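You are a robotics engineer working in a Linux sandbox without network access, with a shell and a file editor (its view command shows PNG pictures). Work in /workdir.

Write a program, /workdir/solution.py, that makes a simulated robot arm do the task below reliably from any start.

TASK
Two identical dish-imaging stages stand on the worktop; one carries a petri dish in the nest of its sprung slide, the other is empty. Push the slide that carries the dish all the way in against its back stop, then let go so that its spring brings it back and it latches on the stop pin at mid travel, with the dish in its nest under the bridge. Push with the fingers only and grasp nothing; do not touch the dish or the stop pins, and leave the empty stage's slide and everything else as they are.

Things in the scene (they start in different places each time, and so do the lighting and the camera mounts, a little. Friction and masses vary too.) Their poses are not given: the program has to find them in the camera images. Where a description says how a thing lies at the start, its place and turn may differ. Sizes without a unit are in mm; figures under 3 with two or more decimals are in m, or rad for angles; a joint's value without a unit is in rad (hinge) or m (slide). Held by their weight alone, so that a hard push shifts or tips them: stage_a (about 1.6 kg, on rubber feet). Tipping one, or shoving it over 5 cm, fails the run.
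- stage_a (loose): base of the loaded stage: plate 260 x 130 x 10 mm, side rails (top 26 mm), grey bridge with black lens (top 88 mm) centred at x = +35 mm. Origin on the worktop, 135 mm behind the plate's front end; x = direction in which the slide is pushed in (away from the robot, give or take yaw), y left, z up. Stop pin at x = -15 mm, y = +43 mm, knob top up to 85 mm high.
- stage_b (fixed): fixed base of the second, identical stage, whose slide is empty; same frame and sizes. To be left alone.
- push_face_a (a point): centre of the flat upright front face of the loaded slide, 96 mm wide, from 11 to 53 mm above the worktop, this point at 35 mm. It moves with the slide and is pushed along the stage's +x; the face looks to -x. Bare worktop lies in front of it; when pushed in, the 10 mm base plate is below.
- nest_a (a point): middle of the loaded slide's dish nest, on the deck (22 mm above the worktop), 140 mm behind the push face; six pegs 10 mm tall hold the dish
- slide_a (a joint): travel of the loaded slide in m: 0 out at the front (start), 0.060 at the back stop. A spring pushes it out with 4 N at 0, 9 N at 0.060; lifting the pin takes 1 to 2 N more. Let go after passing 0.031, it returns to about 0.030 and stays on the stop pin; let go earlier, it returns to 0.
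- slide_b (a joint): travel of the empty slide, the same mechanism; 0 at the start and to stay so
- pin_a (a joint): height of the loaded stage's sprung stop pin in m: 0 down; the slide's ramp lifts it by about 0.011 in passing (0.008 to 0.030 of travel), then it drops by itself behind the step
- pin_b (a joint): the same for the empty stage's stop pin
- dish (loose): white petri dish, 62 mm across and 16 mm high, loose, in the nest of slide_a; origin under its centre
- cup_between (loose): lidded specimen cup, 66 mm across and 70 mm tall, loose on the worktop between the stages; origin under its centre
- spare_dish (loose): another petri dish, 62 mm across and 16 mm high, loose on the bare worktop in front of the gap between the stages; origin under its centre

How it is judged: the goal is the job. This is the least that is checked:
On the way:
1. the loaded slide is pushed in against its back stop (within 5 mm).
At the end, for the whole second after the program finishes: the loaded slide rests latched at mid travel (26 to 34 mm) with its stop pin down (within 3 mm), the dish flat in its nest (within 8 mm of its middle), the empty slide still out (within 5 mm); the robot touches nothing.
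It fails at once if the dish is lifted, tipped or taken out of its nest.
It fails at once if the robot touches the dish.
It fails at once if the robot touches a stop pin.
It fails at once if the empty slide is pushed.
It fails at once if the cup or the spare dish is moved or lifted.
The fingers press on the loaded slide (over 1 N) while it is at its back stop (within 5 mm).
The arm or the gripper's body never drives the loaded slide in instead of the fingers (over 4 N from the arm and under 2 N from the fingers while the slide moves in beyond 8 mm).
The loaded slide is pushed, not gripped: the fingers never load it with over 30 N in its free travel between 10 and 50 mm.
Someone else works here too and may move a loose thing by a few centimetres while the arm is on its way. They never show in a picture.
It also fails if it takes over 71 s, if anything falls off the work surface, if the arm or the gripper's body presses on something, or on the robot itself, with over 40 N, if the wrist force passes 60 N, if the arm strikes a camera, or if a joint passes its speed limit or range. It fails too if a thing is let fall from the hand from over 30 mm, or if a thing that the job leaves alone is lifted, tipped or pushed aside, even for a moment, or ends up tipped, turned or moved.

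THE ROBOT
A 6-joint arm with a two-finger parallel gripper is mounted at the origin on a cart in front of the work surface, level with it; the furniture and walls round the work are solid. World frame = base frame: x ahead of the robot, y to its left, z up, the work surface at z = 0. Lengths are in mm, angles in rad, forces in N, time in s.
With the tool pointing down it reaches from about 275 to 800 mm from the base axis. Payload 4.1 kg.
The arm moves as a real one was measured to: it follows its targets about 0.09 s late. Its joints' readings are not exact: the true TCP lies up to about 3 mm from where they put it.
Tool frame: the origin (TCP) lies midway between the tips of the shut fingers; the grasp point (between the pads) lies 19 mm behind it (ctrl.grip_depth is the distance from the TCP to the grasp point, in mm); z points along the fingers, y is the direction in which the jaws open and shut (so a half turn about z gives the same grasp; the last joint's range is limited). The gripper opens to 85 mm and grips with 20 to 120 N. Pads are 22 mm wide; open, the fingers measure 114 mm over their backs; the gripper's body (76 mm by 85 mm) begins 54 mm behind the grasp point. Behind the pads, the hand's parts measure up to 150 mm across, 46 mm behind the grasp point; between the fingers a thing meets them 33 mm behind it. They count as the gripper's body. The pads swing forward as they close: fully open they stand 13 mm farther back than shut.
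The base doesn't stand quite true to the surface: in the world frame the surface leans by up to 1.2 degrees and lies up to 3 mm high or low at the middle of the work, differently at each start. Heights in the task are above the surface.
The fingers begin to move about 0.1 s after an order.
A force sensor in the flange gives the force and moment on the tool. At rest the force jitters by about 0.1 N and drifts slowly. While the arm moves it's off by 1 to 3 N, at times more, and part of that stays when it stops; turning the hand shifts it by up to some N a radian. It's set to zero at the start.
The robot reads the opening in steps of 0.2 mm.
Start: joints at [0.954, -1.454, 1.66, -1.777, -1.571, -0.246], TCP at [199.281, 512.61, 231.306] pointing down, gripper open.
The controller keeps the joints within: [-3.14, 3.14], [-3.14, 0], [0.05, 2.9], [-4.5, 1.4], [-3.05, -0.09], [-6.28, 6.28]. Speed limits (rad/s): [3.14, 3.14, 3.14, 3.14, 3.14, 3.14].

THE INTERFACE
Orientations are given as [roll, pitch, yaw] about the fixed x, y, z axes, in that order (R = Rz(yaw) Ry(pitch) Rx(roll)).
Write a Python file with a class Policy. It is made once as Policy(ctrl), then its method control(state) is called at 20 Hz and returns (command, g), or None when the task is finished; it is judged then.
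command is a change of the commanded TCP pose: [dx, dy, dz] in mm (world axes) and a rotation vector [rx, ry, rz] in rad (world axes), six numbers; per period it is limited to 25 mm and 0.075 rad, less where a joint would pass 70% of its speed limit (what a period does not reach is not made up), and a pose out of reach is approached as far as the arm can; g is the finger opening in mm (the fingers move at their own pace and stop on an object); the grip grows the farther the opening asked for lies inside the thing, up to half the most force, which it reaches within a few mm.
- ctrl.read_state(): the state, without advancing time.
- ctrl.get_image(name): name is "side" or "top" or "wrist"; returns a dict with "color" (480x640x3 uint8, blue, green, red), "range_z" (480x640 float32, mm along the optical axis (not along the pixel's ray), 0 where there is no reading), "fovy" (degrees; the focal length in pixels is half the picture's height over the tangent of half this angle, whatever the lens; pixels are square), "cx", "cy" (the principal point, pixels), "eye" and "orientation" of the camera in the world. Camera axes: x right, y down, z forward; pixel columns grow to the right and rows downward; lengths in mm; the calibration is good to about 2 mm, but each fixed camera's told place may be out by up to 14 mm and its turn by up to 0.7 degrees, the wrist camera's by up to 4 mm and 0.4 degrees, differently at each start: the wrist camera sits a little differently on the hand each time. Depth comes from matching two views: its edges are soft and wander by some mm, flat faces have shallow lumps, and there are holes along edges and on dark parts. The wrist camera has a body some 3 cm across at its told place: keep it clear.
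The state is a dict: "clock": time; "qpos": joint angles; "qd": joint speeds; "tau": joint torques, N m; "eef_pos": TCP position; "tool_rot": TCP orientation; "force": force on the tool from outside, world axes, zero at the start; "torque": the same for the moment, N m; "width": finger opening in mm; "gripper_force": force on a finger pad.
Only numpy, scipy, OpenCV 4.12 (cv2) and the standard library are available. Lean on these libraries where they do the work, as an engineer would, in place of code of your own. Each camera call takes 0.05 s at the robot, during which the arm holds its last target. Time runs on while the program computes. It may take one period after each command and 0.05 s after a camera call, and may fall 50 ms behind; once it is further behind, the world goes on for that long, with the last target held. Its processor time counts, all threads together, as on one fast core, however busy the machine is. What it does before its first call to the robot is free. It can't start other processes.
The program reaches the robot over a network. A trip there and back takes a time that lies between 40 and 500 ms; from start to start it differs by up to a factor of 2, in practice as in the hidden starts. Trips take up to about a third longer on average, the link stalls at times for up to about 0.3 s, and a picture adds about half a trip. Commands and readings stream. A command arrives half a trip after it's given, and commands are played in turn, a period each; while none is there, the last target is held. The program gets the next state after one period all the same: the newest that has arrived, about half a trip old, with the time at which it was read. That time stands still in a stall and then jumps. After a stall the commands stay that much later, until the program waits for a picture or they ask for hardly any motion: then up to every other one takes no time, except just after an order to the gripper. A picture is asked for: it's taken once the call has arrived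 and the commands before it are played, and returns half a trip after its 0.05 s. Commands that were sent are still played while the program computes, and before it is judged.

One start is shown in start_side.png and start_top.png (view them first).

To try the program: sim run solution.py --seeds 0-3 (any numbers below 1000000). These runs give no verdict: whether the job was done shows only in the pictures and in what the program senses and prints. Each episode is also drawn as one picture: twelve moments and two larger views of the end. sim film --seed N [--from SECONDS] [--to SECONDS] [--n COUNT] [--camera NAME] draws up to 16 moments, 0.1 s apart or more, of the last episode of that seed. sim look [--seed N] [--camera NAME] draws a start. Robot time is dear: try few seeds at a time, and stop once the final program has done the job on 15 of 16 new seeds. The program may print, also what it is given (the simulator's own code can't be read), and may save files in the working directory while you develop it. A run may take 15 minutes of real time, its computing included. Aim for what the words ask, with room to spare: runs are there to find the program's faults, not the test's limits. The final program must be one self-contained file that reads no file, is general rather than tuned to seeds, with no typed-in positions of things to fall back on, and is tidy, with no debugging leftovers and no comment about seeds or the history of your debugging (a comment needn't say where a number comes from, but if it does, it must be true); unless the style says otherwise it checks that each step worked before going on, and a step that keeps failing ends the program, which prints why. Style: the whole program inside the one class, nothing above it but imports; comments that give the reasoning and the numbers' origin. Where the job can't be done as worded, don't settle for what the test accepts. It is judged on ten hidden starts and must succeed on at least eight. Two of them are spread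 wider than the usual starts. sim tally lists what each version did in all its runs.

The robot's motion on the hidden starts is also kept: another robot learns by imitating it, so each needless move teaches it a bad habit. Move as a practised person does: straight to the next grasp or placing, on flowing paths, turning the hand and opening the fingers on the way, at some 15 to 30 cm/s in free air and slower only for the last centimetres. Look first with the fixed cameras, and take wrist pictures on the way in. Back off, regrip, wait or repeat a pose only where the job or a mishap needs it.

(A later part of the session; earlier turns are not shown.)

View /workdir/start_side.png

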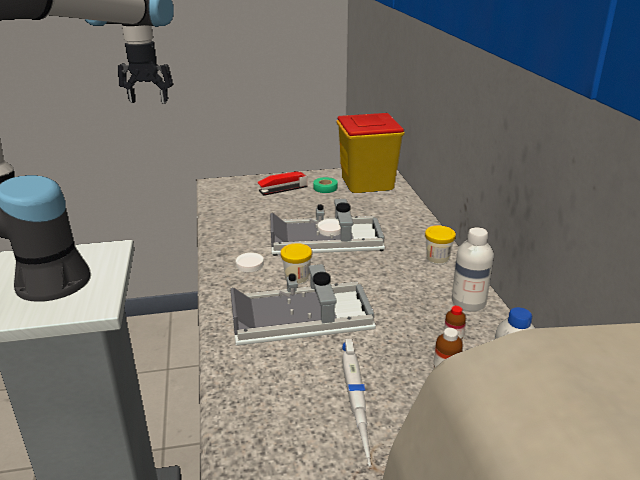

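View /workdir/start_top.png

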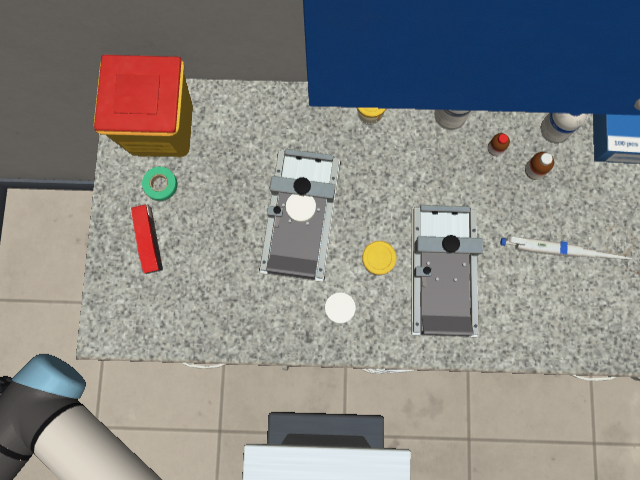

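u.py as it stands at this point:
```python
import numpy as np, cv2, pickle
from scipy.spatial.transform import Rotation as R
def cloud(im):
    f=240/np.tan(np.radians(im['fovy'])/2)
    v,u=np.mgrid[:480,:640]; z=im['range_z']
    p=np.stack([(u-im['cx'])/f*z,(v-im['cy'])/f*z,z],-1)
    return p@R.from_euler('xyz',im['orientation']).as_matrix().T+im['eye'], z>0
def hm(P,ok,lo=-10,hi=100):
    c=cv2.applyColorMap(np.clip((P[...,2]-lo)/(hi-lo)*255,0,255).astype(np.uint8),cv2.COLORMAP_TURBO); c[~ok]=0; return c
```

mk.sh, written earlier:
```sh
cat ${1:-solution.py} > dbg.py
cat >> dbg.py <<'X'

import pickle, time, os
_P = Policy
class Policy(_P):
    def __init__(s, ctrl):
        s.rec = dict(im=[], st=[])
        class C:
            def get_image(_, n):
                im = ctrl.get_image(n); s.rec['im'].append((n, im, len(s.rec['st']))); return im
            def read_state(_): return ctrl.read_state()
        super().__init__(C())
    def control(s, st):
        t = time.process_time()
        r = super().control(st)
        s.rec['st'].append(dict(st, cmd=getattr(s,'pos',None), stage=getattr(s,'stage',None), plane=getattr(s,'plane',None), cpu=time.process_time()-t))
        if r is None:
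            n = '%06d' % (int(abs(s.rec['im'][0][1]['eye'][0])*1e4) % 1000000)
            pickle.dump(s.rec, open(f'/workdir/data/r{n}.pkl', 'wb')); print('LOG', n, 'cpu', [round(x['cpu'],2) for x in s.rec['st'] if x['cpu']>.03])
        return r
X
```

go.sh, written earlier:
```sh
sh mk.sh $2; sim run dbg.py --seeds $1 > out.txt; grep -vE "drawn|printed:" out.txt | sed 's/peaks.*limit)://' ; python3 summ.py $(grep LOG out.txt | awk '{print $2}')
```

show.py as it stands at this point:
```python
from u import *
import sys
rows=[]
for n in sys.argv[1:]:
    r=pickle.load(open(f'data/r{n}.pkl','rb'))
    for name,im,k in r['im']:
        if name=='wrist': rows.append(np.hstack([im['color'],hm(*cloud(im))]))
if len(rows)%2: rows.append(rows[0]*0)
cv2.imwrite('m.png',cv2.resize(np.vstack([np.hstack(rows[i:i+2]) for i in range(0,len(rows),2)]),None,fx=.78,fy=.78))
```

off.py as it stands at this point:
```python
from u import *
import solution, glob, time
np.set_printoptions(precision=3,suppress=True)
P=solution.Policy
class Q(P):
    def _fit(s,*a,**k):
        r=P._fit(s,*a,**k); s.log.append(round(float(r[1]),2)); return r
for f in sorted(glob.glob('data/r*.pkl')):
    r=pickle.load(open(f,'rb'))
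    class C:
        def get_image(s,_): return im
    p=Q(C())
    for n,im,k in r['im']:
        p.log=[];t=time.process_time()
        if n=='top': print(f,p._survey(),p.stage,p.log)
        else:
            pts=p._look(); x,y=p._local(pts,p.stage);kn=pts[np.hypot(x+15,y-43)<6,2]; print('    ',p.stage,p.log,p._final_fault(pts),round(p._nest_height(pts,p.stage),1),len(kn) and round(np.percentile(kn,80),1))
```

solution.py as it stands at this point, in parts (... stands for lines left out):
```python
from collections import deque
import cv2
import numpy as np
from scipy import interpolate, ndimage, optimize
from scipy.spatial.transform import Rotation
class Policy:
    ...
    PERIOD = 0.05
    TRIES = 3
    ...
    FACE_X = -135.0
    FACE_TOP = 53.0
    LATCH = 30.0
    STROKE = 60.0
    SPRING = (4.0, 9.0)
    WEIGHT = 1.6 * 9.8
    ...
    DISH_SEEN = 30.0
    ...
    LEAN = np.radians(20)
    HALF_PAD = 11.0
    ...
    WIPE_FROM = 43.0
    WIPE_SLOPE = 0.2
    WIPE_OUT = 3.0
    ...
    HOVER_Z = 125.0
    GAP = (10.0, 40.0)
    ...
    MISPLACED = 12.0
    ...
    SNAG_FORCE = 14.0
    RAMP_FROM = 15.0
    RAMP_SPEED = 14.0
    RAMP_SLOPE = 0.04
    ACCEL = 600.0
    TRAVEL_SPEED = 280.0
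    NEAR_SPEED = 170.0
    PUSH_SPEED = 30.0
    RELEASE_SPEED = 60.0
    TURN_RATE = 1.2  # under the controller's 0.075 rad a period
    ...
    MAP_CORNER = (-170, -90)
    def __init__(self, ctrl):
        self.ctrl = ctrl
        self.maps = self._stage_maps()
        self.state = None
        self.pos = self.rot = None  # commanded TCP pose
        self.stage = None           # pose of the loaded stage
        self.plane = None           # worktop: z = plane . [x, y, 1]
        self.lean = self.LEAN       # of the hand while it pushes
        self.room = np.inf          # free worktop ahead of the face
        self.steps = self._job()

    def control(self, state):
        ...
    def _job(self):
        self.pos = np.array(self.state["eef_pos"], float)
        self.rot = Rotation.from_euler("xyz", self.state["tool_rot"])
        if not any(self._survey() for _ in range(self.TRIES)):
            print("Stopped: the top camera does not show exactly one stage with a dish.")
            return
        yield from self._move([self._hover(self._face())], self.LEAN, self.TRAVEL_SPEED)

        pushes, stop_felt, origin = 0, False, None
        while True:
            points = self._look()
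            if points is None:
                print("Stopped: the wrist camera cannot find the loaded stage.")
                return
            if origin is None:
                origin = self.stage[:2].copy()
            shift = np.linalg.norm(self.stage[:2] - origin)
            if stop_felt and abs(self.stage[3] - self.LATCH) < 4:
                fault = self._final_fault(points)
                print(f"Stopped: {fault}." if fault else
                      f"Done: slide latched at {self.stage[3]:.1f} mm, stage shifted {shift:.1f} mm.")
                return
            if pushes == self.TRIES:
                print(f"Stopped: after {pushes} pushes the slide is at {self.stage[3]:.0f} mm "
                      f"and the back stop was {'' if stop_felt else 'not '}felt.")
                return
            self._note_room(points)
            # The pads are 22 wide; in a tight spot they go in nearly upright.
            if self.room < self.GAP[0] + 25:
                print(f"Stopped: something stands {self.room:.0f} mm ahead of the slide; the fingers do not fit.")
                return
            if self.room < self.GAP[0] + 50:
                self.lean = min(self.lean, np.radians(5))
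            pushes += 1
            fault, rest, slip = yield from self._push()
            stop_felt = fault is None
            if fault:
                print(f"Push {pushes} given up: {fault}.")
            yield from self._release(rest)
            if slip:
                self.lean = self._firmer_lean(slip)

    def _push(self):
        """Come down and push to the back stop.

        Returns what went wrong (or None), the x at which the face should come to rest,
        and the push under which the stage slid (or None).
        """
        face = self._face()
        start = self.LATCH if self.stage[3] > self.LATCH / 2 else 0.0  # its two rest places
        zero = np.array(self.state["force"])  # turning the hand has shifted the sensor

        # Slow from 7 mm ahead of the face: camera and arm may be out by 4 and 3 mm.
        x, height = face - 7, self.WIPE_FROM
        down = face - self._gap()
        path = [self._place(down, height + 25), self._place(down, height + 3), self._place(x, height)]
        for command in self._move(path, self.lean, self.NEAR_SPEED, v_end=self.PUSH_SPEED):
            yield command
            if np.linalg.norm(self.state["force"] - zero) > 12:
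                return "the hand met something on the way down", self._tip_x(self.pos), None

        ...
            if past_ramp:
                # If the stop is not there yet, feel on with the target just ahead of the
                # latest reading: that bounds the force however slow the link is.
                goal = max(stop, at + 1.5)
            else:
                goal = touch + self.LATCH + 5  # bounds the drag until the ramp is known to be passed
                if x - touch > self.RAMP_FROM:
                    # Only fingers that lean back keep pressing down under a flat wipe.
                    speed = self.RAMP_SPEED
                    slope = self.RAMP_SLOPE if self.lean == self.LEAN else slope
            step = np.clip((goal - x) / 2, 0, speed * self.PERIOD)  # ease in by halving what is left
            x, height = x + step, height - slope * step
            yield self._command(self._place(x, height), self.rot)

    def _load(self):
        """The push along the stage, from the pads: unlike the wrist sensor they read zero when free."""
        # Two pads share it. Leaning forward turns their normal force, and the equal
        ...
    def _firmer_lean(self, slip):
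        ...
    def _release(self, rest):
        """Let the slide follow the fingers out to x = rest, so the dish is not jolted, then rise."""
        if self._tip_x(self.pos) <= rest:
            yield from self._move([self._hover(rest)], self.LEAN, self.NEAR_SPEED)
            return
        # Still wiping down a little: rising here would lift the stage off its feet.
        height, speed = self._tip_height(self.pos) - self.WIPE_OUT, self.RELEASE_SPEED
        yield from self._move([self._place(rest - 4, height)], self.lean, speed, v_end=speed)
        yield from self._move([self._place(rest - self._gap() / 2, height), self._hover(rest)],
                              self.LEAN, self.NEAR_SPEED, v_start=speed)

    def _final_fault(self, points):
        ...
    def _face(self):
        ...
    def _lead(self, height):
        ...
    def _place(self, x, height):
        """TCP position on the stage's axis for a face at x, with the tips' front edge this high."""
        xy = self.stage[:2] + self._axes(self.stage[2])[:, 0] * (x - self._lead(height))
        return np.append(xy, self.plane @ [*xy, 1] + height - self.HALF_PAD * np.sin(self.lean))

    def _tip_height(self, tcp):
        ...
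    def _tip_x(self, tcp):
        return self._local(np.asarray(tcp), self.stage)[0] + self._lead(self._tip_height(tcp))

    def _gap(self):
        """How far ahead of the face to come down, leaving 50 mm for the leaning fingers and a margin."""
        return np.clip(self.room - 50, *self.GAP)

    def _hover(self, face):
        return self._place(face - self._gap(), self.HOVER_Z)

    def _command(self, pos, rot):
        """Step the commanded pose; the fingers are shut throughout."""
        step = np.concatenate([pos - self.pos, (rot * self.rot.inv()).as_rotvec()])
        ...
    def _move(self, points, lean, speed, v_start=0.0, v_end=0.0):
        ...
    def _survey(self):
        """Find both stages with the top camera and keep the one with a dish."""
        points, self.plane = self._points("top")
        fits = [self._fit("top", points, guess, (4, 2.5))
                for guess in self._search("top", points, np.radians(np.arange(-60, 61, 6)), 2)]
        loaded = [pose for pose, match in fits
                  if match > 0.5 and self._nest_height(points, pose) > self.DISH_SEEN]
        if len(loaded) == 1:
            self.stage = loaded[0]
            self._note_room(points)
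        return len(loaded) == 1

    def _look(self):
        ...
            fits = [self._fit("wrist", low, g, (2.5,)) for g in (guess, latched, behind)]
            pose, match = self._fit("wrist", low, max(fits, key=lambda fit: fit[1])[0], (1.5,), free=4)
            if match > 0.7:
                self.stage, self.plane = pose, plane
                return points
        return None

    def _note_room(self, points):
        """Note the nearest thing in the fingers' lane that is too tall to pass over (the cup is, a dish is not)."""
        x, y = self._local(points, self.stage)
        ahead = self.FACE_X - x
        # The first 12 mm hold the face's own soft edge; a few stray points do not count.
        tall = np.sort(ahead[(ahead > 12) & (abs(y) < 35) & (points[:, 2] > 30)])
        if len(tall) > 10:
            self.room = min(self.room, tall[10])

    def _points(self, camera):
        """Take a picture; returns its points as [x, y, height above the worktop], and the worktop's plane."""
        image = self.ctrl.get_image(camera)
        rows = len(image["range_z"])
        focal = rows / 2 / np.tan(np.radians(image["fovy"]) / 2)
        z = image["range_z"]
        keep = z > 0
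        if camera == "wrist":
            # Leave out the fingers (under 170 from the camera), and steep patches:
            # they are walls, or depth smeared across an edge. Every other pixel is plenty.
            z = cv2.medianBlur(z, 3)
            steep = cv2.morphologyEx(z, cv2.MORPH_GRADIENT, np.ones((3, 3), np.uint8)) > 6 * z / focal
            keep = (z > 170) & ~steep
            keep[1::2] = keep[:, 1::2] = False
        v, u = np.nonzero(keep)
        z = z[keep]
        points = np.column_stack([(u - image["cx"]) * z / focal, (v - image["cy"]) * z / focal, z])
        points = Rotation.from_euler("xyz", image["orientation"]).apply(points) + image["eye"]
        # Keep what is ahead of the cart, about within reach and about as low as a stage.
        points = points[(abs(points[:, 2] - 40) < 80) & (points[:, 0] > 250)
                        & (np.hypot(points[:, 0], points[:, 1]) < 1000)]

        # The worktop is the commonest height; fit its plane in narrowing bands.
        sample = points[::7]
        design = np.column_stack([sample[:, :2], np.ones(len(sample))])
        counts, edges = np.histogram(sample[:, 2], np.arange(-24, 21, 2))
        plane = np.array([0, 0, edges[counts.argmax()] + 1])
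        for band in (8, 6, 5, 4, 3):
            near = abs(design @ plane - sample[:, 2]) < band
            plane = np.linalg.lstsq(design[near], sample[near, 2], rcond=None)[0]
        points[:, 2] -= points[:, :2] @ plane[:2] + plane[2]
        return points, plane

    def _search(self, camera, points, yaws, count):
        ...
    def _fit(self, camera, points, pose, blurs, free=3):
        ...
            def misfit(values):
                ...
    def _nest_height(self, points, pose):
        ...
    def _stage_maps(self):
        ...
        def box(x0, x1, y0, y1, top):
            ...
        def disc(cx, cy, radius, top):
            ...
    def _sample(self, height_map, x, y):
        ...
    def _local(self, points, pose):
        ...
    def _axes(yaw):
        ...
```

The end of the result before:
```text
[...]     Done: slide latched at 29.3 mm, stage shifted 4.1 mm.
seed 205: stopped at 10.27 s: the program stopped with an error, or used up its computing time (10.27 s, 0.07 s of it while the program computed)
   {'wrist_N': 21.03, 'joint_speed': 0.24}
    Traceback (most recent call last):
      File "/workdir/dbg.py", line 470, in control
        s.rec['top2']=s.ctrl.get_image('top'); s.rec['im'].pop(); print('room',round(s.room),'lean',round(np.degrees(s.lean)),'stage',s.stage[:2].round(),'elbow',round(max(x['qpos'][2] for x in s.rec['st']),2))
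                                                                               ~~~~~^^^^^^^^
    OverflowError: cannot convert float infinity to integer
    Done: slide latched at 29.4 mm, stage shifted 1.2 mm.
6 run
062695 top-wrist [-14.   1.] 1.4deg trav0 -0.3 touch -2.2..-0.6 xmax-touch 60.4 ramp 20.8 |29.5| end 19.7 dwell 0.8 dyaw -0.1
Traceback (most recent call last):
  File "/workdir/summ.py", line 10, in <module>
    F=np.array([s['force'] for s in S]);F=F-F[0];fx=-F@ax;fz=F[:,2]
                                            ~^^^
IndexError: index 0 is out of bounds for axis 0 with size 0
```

```bash
cd /workdir; sed -i "s/round(s.room)/np.round(s.room)/" mk.sh; cat > cup.py <<'E'
from u import *
import solution,sys
o=[];W=[]
for n in ('062695','961196'):
  r=pickle.load(open(f'data/r{n}.pkl','rb'))
  class C:
      def get_image(s,_): return im
  p=solution.Policy(C())
  for nm,im,k in r['im'][:2]:
    p.room=np.inf
    if nm=='top': p._survey(); P,_=p._points('top')
    else: P=p._look(); p._note_room(P); W.append(cv2.resize(im['color'],(960,720)))
    x,y=p._local(P,p.stage);m=(P[:,2]>60)&(x<-147)&(x>-300)&(abs(y)<120)
    print(n,nm,p.room,m.sum() and cv2.minEnclosingCircle(np.c_[-135-x[m],y[m]].astype(np.float32)))
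    I=np.zeros((600,480,3),np.uint8);c=cv2.applyColorMap((np.clip(P[:,2]/90,0,1)*255).astype(np.uint8),cv2.COLORMAP_TURBO)[:,0]
    for a,b,cc in zip(x,y,c): cv2.circle(I,(int(240-b*2),int(-a*2)),2,cc.tolist(),-1)
    cv2.rectangle(I,(170,294),(310,500),(255,255,255))
    o.append(I)
cv2.imwrite('m.png',np.vstack([np.hstack(o),np.hstack(W)]))
E
python3 cup.py
```

View /workdir/m.png

```text
062695 top 35.15949472353185 ((66.8892593383789, 29.72844696044922), 31.56087875366211)
062695 wrist 59.79763760981686 ((61.6871337890625, 9.780582427978516), 6.304506778717041)
961196 top 31.40464973228768 ((62.85267639160156, 35.02865982055664), 32.39537811279297)
961196 wrist inf ((58.96080017089844, 38.06756591796875), 28.519323348999023)
```

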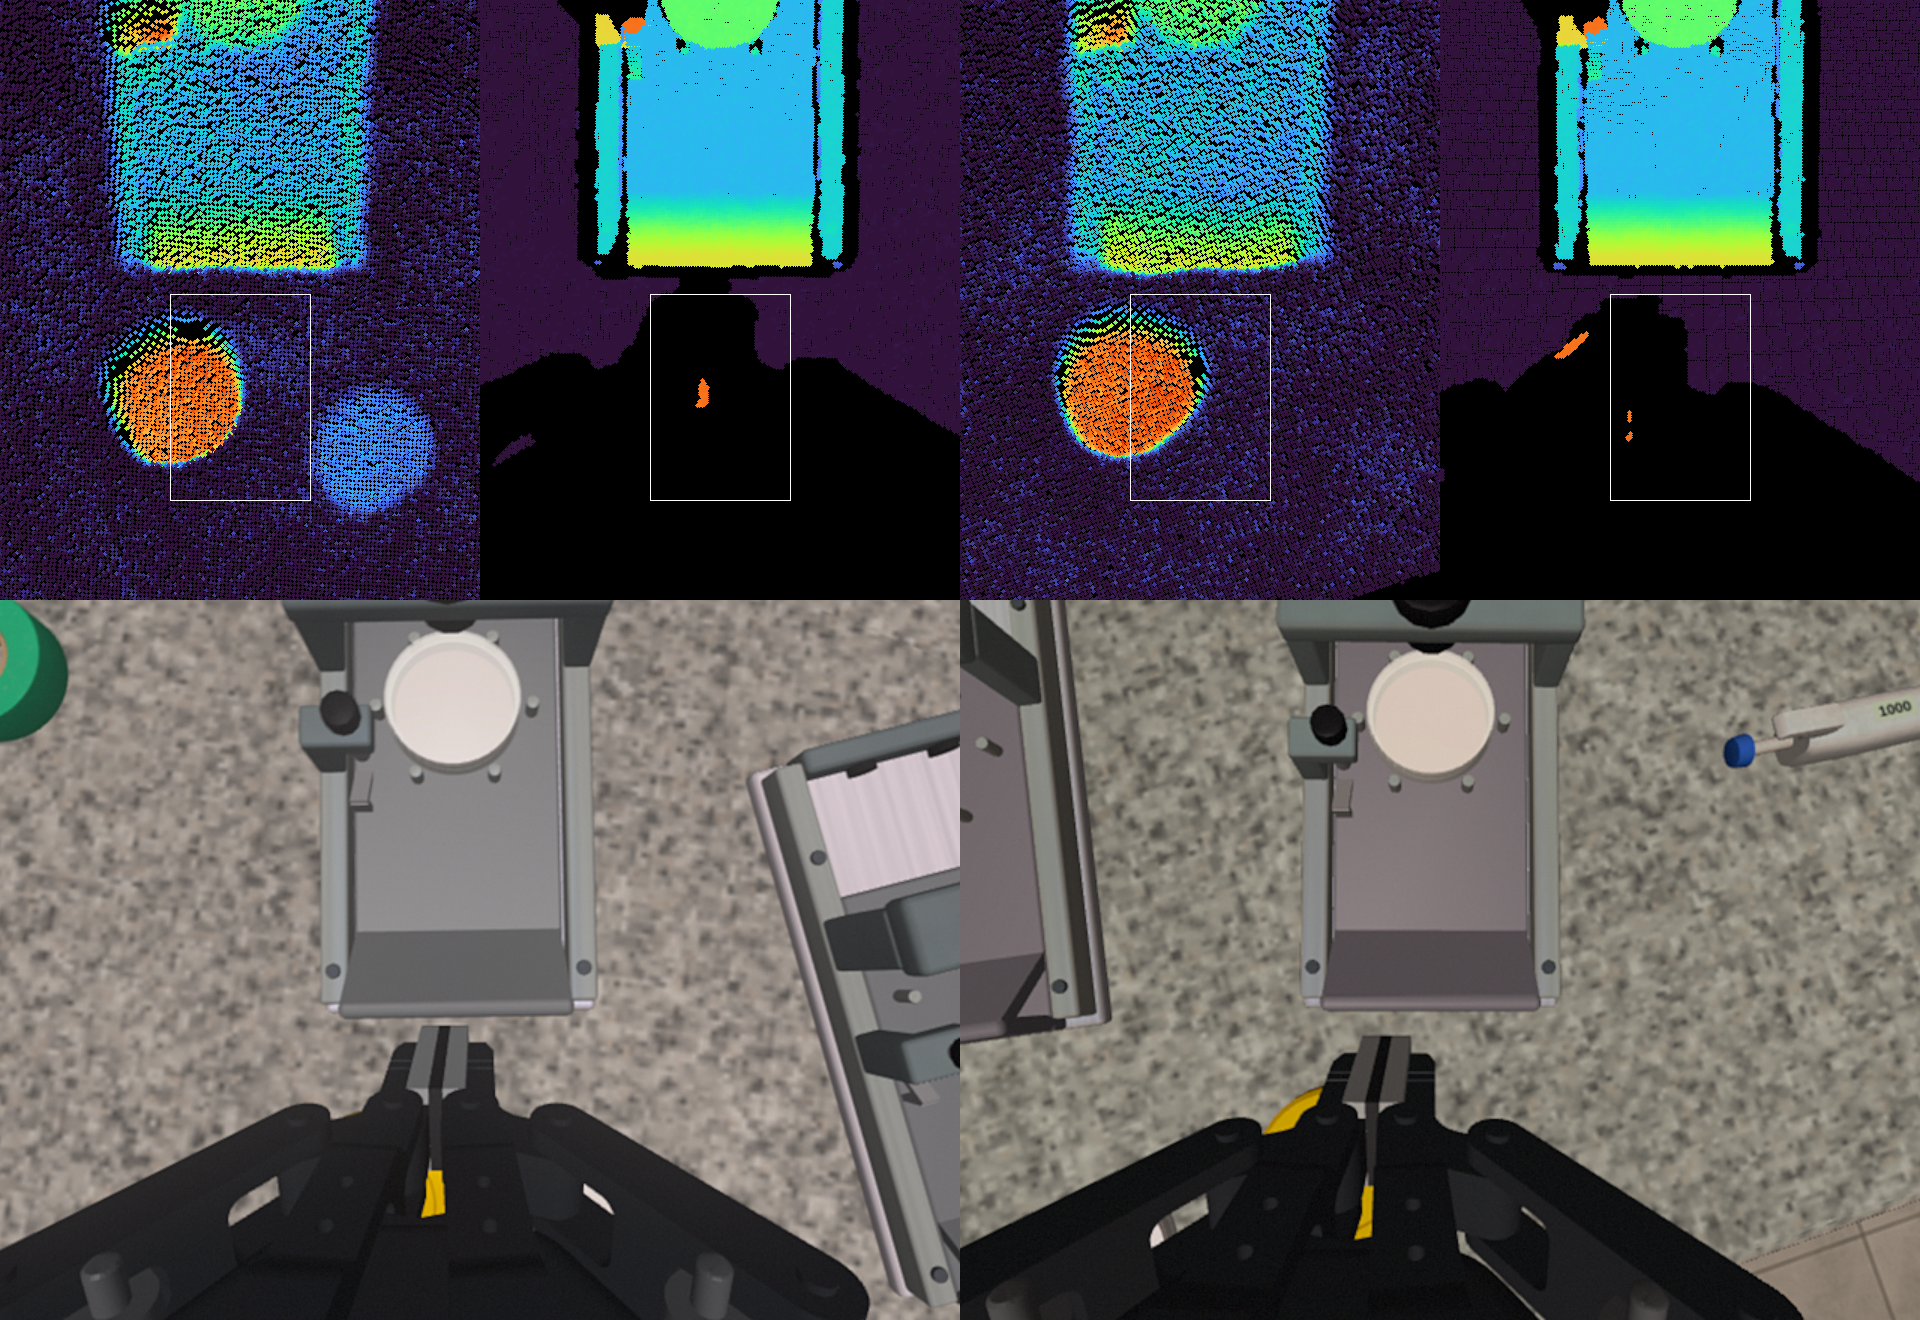

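```bash
cd /workdir; python3 - <<'E'
s=open('solution.py').read()
def rep(a,b):
    global s
    assert s.count(a)==1,a
    s=s.replace(a,b)
rep('''        self.room = np.inf          # free worktop ahead of the face
''','''        self.tall = np.empty((0, 2))  # [distance ahead of the face, y] of tall things seen there
        self.lane = self.gap = None   # the y at which to push, and the gap at which to come down
''')
rep('''        self.pos = self.rot = None  # commanded TCP pose
        self.stage = None           # pose of the loaded stage
        self.plane = None           # worktop: z = plane . [x, y, 1]
        self.lean = self.LEAN       # of the hand while it pushes
''','''        self.pos = self.rot = None    # commanded TCP pose
        self.stage = None             # pose of the loaded stage
        self.plane = None             # worktop: z = plane . [x, y, 1]
        self.lean = self.LEAN         # of the hand while it pushes
''')
a=s.index("            self._note_room(points)\n            # The pads"); b=s.index("            pushes += 1")
s=s[:a]+'''            if not self._plan_approach(points):
                print("Stopped: something stands so close to the slide's face that the fingers do not fit.")
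                return
'''+s[b:]
rep("            self._note_room(points)\n","            self._plan_approach(points)\n")
a=s.index("    def _note_room"); b=s.index("    def _points(self")
s=s[:a]+s[b:]
a=s.index("    def _gap"); b=s.index("    def _hover")
s=s[:a]+s[b:]
s=s.replace("self._gap()","self.gap")
rep('''    def _push(self):''','''    def _plan_approach(self, points):
        """Choose lane, gap and lean to keep clear of tall things ahead of the face; False if none fits."""
        # The tips pass over a 16 mm dish but not over the cup. The first 12 mm hold the face's own soft edge.
        x, y = self._local(points, self.stage)
        ahead = self.FACE_X - x
        tall = (ahead > 12) & (ahead < 100) & (points[:, 2] > 30)
        self.tall = np.vstack([self.tall, np.column_stack([ahead, y])[tall]])

        def room(lane, half_width):
            near = np.sort(self.tall[abs(self.tall[:, 1] - lane) < half_width, 0])
            return near[10] if len(near) > 10 else np.inf  # a few stray points do not count

        # The shut tips are about 26 wide, so these lanes all lie on the 96 mm face; the
        # middle is preferred. Half widths include 10 mm for errors.
        self.lane = max((0, -15, 15, -30, 30), key=lambda lane: room(lane, 23))
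        # Leaning back, the wider links above the tips come down to the cup's height up to
        # 50 mm behind them. With less room, go in close and nearly upright.
        self.gap = np.clip(room(self.lane, 50) - 50, *self.GAP)
        if self.gap == self.GAP[0]:
            self.lean = min(self.lean, np.radians(5))
        return room(self.lane, 23) > self.GAP[0] + 2 * self.HALF_PAD

    def _push(self):''')
rep('''                    # Only fingers that lean back keep pressing down under a flat wipe.
                    speed = self.RAMP_SPEED
                    slope = self.RAMP_SLOPE if self.lean == self.LEAN else slope
''','''                    speed = self.RAMP_SPEED
                    slope = self.RAMP_SLOPE if self.lean > 0 else slope  # a firmer push needs the full wipe
''')
rep('''TCP position on the stage's axis for a face at x''','''TCP position in the chosen lane for a face at x''')
rep("self._axes(self.stage[2])[:, 0] * (x - self._lead(height))","self._axes(self.stage[2]) @ [x - self._lead(height), self.lane]")
open('solution.py','w').write(s)
s=open('mk.sh').read()
s=s.replace("'room',np.round(s.room)","'lane',s.lane,'gap',s.gap")
open('mk.sh','w').write(s)
E
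sh go.sh 246,235; cat > moved.py <<'E'
from u import *
import glob
from scipy import ndimage as ni
for f in glob.glob('data/r*.pkl'):
    r=pickle.load(open(f,'rb'))
    if 'top2' not in r: continue
    out=[]
    for im in (r['im'][0][1],r['top2']):
        P,ok=cloud(im);h=cv2.cvtColor(im['color'],cv2.COLOR_BGR2HSV);o=[]
        pl=r['st'][0]['plane'];H=P[...,2]-P[...,:2]@pl[:2]-pl[2]
        for m in ((abs(h[...,0].astype(int)-24)<8)&(h[...,1]>120)&(abs(H-70)<10),(h[...,2]>205)&(h[...,1]<50)&(abs(H-16)<7)):
            l,n=ni.label(ni.binary_closing(m))
            o.append([(P[(l==k)&ok][:,:2].mean(0).round().tolist(),int((l==k).sum())) for k in range(1,n+1) if 450<(l==k).sum()<950])
        out.append(o)
    print(f,'\n  ',out[0],'\n  ',out[1])
E
python3 moved.py; sim film --seed 246 --from 4 --to 7.5 --n 12 --camera wrist
```

```text
seed 246: ran (12.77 s, 0.08 s of it while the program computed)
   {'wrist_N': 25.8, 'joint_speed': 0.2}
    Done: slide latched at 29.7 mm, stage shifted 0.0 mm.
    lane -30 gap 10.0 lean 5 stage [658. 122.] elbow 2.24
    LOG 062695 cpu [0.12, 0.08, 0.05]
seed 235: ran (13.4 s, 0.07 s of it while the program computed)
   {'wrist_N': 15.0, 'joint_speed': 0.26}
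    Done: slide latched at 29.0 mm, stage shifted 2.4 mm.
    lane -30 gap 10.0 lean 5 stage [ 615. -190.] elbow 2.37
    LOG 961196 cpu [0.11, 0.07, 0.06]
2 run
062695 top-wrist [-14.  -0.] 1.1deg trav0 -0.1 touch -2.2..-0.6 xmax-touch 60.4 ramp 11.6 |15.2| end 18.6 dwell 0.8 dyaw 0.1
961196 top-wrist [-13.  -1.] 0.3deg trav0 -0.3 touch 0.2..1.7 xmax-touch 63.0 ramp 10.5 |13.8| end 11.9 dwell 1.0 dyaw 0.0
data/r062695.pkl 
   [[([468.0, 123.0], 733)], [([765.0, 134.0], 788), ([459.0, 26.0], 673)]] 
   [[], [([771.0, 135.0], 529)]]
data/r961196.pkl 
   [[([450.0, -91.0], 800)], [([779.0, 41.0], 724), ([716.0, -216.0], 793), ([435.0, 43.0], 666)]] 
   [[([451.0, -88.0], 635)], [([779.0, 38.0], 727), ([726.0, -219.0], 478), ([435.0, 43.0], 692)]]
picture: /workdir/pics/part_2_246.png
```

```bash
cd /workdir; for s in 246 235; do sim film --seed $s --from 0 --to 12.7 --n 2 --camera side; done; python3 -c "
from u import *
o=[]
for n in ('062695','961196'):
    r=pickle.load(open(f'data/r{n}.pkl','rb'));a=r['im'][0][1]['color'];b=r['top2']['color']
    o.append(np.hstack([cv2.resize(x[150:350,200:480],None,fx=2.2,fy=2.2) for x in (a,b,cv2.absdiff(a,b)*2)]))
cv2.imwrite('m.png',np.vstack(o))"; ls -t pics | head -3
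```

View /workdir/m.png

View /workdir/pics/part_2_246.png

```text
picture: /workdir/pics/part_3_246.png
picture: /workdir/pics/part_4_235.png
part_4_235.png
part_3_246.png
part_2_246.png
```

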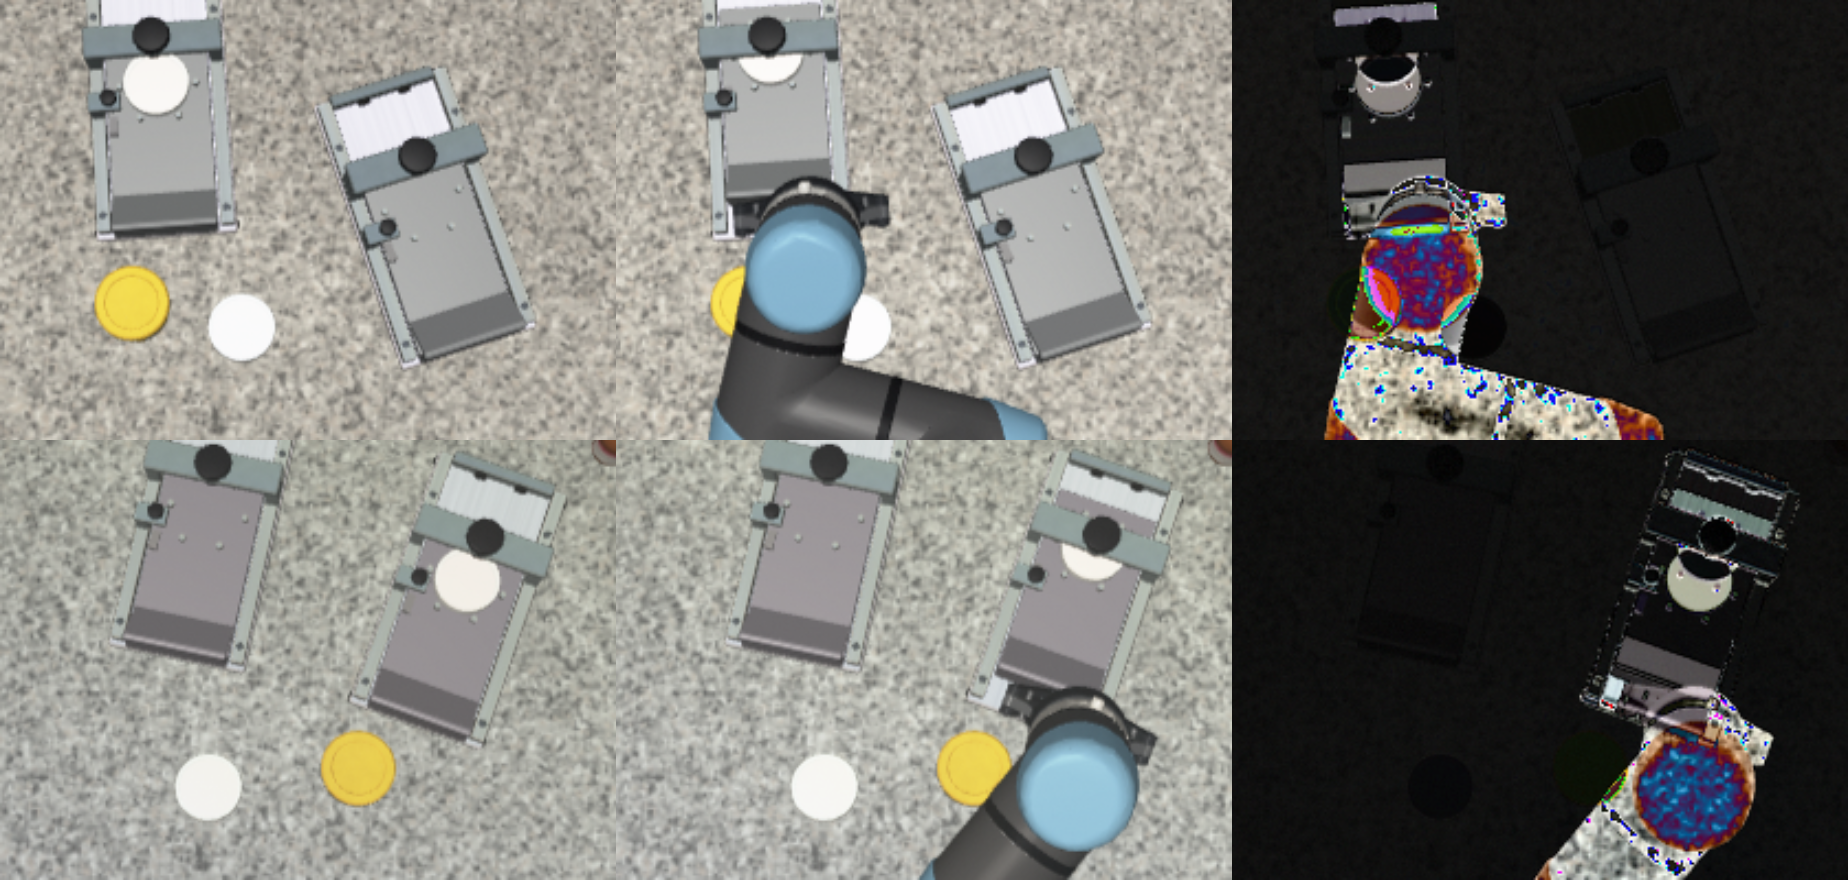

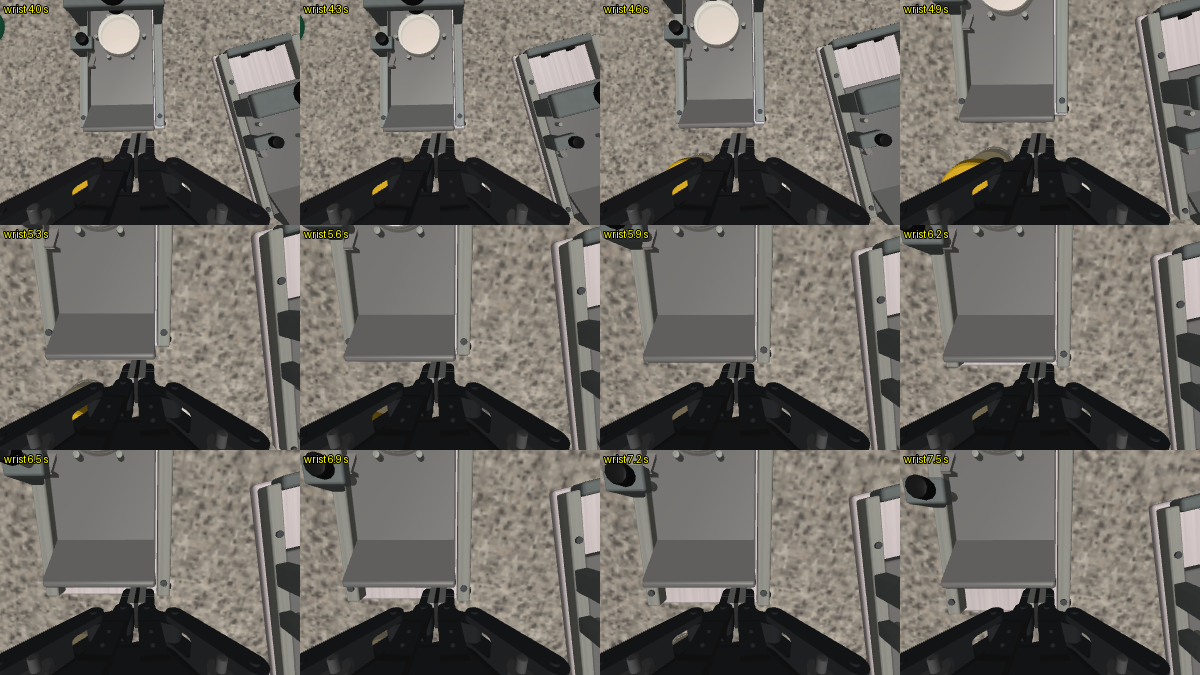

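```bash
cd /workdir; python3 -m pyflakes solution.py 2>/dev/null; awk 'length>120' solution.py; sim run solution.py --seeds 300-315 > fin.txt; grep -vE "printed:|drawn" fin.txt | sed 's/peaks.*limit)://'; python3 -c "
import cv2,numpy as np
f=[l.split()[-1] for l in open('fin.txt') if 'drawn' in l]
im=[cv2.resize(cv2.imread(x)[675:],None,fx=.54,fy=.54,interpolation=cv2.INTER_AREA) for x in f]
im+=[im[0]*0]*(-len(im)%3)
cv2.imwrite('m.png',np.vstack([np.hstack(im[i:i+3]) for i in range(0,len(im),3)]))"
```

View /workdir/m.png

```text
seed 300: ran (13.39 s, 0.11 s of it while the program computed)
   {'wrist_N': 28.92, 'joint_speed': 0.3}
    Done: slide latched at 29.8 mm, stage shifted 2.4 mm.
seed 301: ran (12.92 s, 0.11 s of it while the program computed)
   {'wrist_N': 23.25, 'joint_speed': 0.3}
    Done: slide latched at 29.6 mm, stage shifted 0.6 mm.
seed 302: ran (14.57 s, 0.09 s of it while the program computed)
   {'wrist_N': 19.91, 'joint_speed': 0.33}
    Done: slide latched at 29.6 mm, stage shifted 4.8 mm.
seed 303: ran (11.94 s, 0.09 s of it while the program computed)
   {'wrist_N': 18.8, 'joint_speed': 0.28}
    Done: slide latched at 29.6 mm, stage shifted 1.1 mm.
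seed 304: ran (12.08 s, 0.08 s of it while the program computed)
   {'wrist_N': 27.9, 'joint_speed': 0.22}
    Done: slide latched at 29.6 mm, stage shifted 1.2 mm.
seed 305: ran (19.73 s, 0.08 s of it while the program computed)
   {'wrist_N': 20.99, 'joint_speed': 0.4}
    Push 1 given up: the slide caught on the pin and drags the stage.
    Done: slide latched at 29.6 mm, stage shifted 13.8 mm.
seed 306: ran (13.46 s, 0.1 s of it while the program computed)
   {'wrist_N': 29.55, 'joint_speed': 0.38}
    Done: slide latched at 29.6 mm, stage shifted 1.3 mm.
seed 307: ran (12.75 s, 0.11 s of it while the program computed)
   {'wrist_N': 24.81, 'joint_speed': 0.25}
    Done: slide latched at 29.5 mm, stage shifted 1.3 mm.
seed 308: ran (12.46 s, 0.08 s of it while the program computed)
   {'wrist_N': 16.13, 'joint_speed': 0.38}
    Done: slide latched at 29.6 mm, stage shifted 1.8 mm.
seed 309: ran (11.12 s, 0.1 s of it while the program computed)
   {'wrist_N': 30.47, 'joint_speed': 0.2}
    Done: slide latched at 29.1 mm, stage shifted 0.8 mm.
seed 310: ran (16.82 s, 0.1 s of it while the program computed)
   {'wrist_N': 20.39, 'joint_speed': 0.28}
    Push 1 given up: the slide caught on the pin and drags the stage.
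    Done: slide latched at 29.1 mm, stage shifted 17.4 mm.
seed 311: ran (11.63 s, 0.07 s of it while the program computed)
   {'wrist_N': 30.43, 'joint_speed': 0.23}
    Done: slide latched at 29.6 mm, stage shifted 0.8 mm.
seed 312: ran (12.33 s, 0.07 s of it while the program computed)
   {'wrist_N': 18.06, 'joint_speed': 0.24}
    Done: slide latched at 29.6 mm, stage shifted 1.5 mm.
seed 313: ran (11.9 s, 0.11 s of it while the program computed)
   {'wrist_N': 17.18, 'joint_speed': 0.17}
    Done: slide latched at 29.4 mm, stage shifted 1.5 mm.
seed 314: ran (12.42 s, 0.12 s of it while the program computed)
   {'wrist_N': 27.53, 'joint_speed': 0.38}
    Done: slide latched at 30.0 mm, stage shifted 2.3 mm.
seed 315: ran (11.95 s, 0.08 s of it while the program computed)
   {'wrist_N': 27.1, 'joint_speed': 0.21}
    Done: slide latched at 29.4 mm, stage shifted 0.7 mm.
16 run
```

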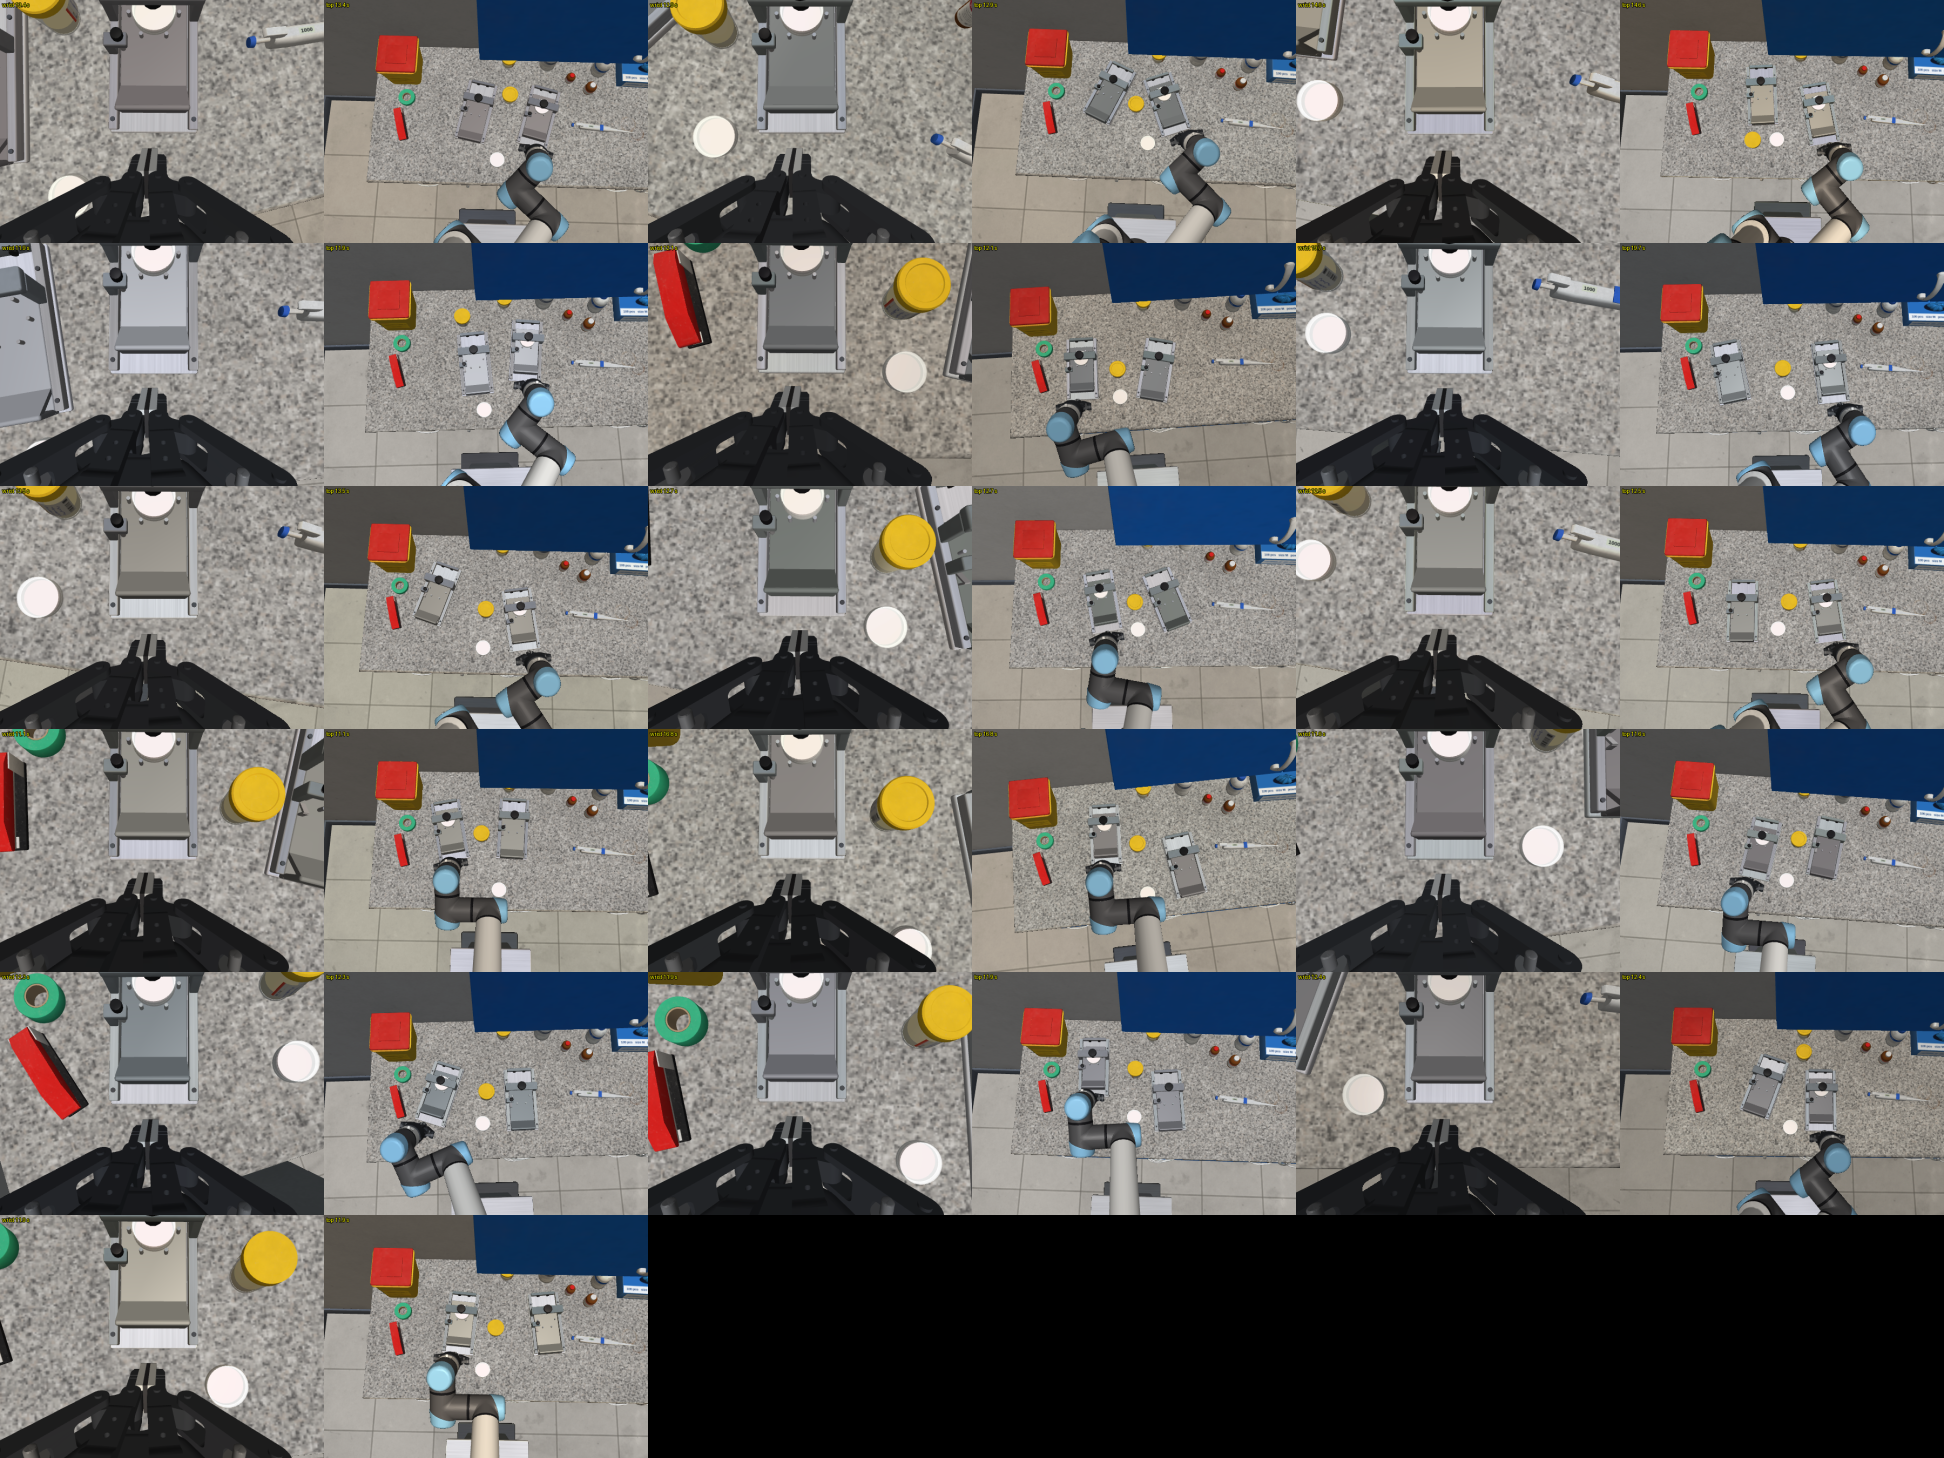

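```bash
cd /workdir; sim tally | tail -8; mkdir -p /tmp/scratch; mv cap.py u.py meas*.py off.py res.py show.py tr.py summ.py mk* go.sh e1.py e2.py f_*.py dbg.py ik.py cup.py moved.py m.png *.txt data /tmp/scratch; rm -rf __pycache__; ls; grep -niE "seed|debug|open\(|pickle" solution.py; wc -l solution.py
```

```text
version 14, solution.py: 16 runs, on seeds 100-115; peak wrist force 31 N, highest fall 0 mm, largest shift of a thing to be left alone 0 mm
version 15, dbg.py: 1 runs, on seeds 101; peak wrist force 30 N, highest fall 0 mm, largest shift of a thing to be left alone 0 mm
version 16, dbg.py: 1 runs, on seeds 101; peak wrist force 19 N, highest fall 0 mm, largest shift of a thing to be left alone 0 mm
version 17, solution.py: 1 runs, on seeds 101; peak wrist force 21 N, highest fall 0 mm, largest shift of a thing to be left alone 0 mm
version 18, f_firm.py: 4 runs, on seeds 100-101,108,114; peak wrist force 28 N, highest fall 0 mm, largest shift of a thing to be left alone 0 mm
version 19, dbg.py: 6 runs, on seeds 205,210,212,235-236,246; peak wrist force 30 N, highest fall 0 mm, largest shift of a thing to be left alone 0 mm
version 20, dbg.py: 2 runs, on seeds 235,246; peak wrist force 26 N, highest fall 0 mm, largest shift of a thing to be left alone 0 mm
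version 21, solution.py as it stands: 16 runs, on seeds 300-315; peak wrist force 30 N, highest fall 0 mm, largest shift of a thing to be left alone 0 mm
pics
solution.py
start_side.png
start_top.png
458 solution.py
```

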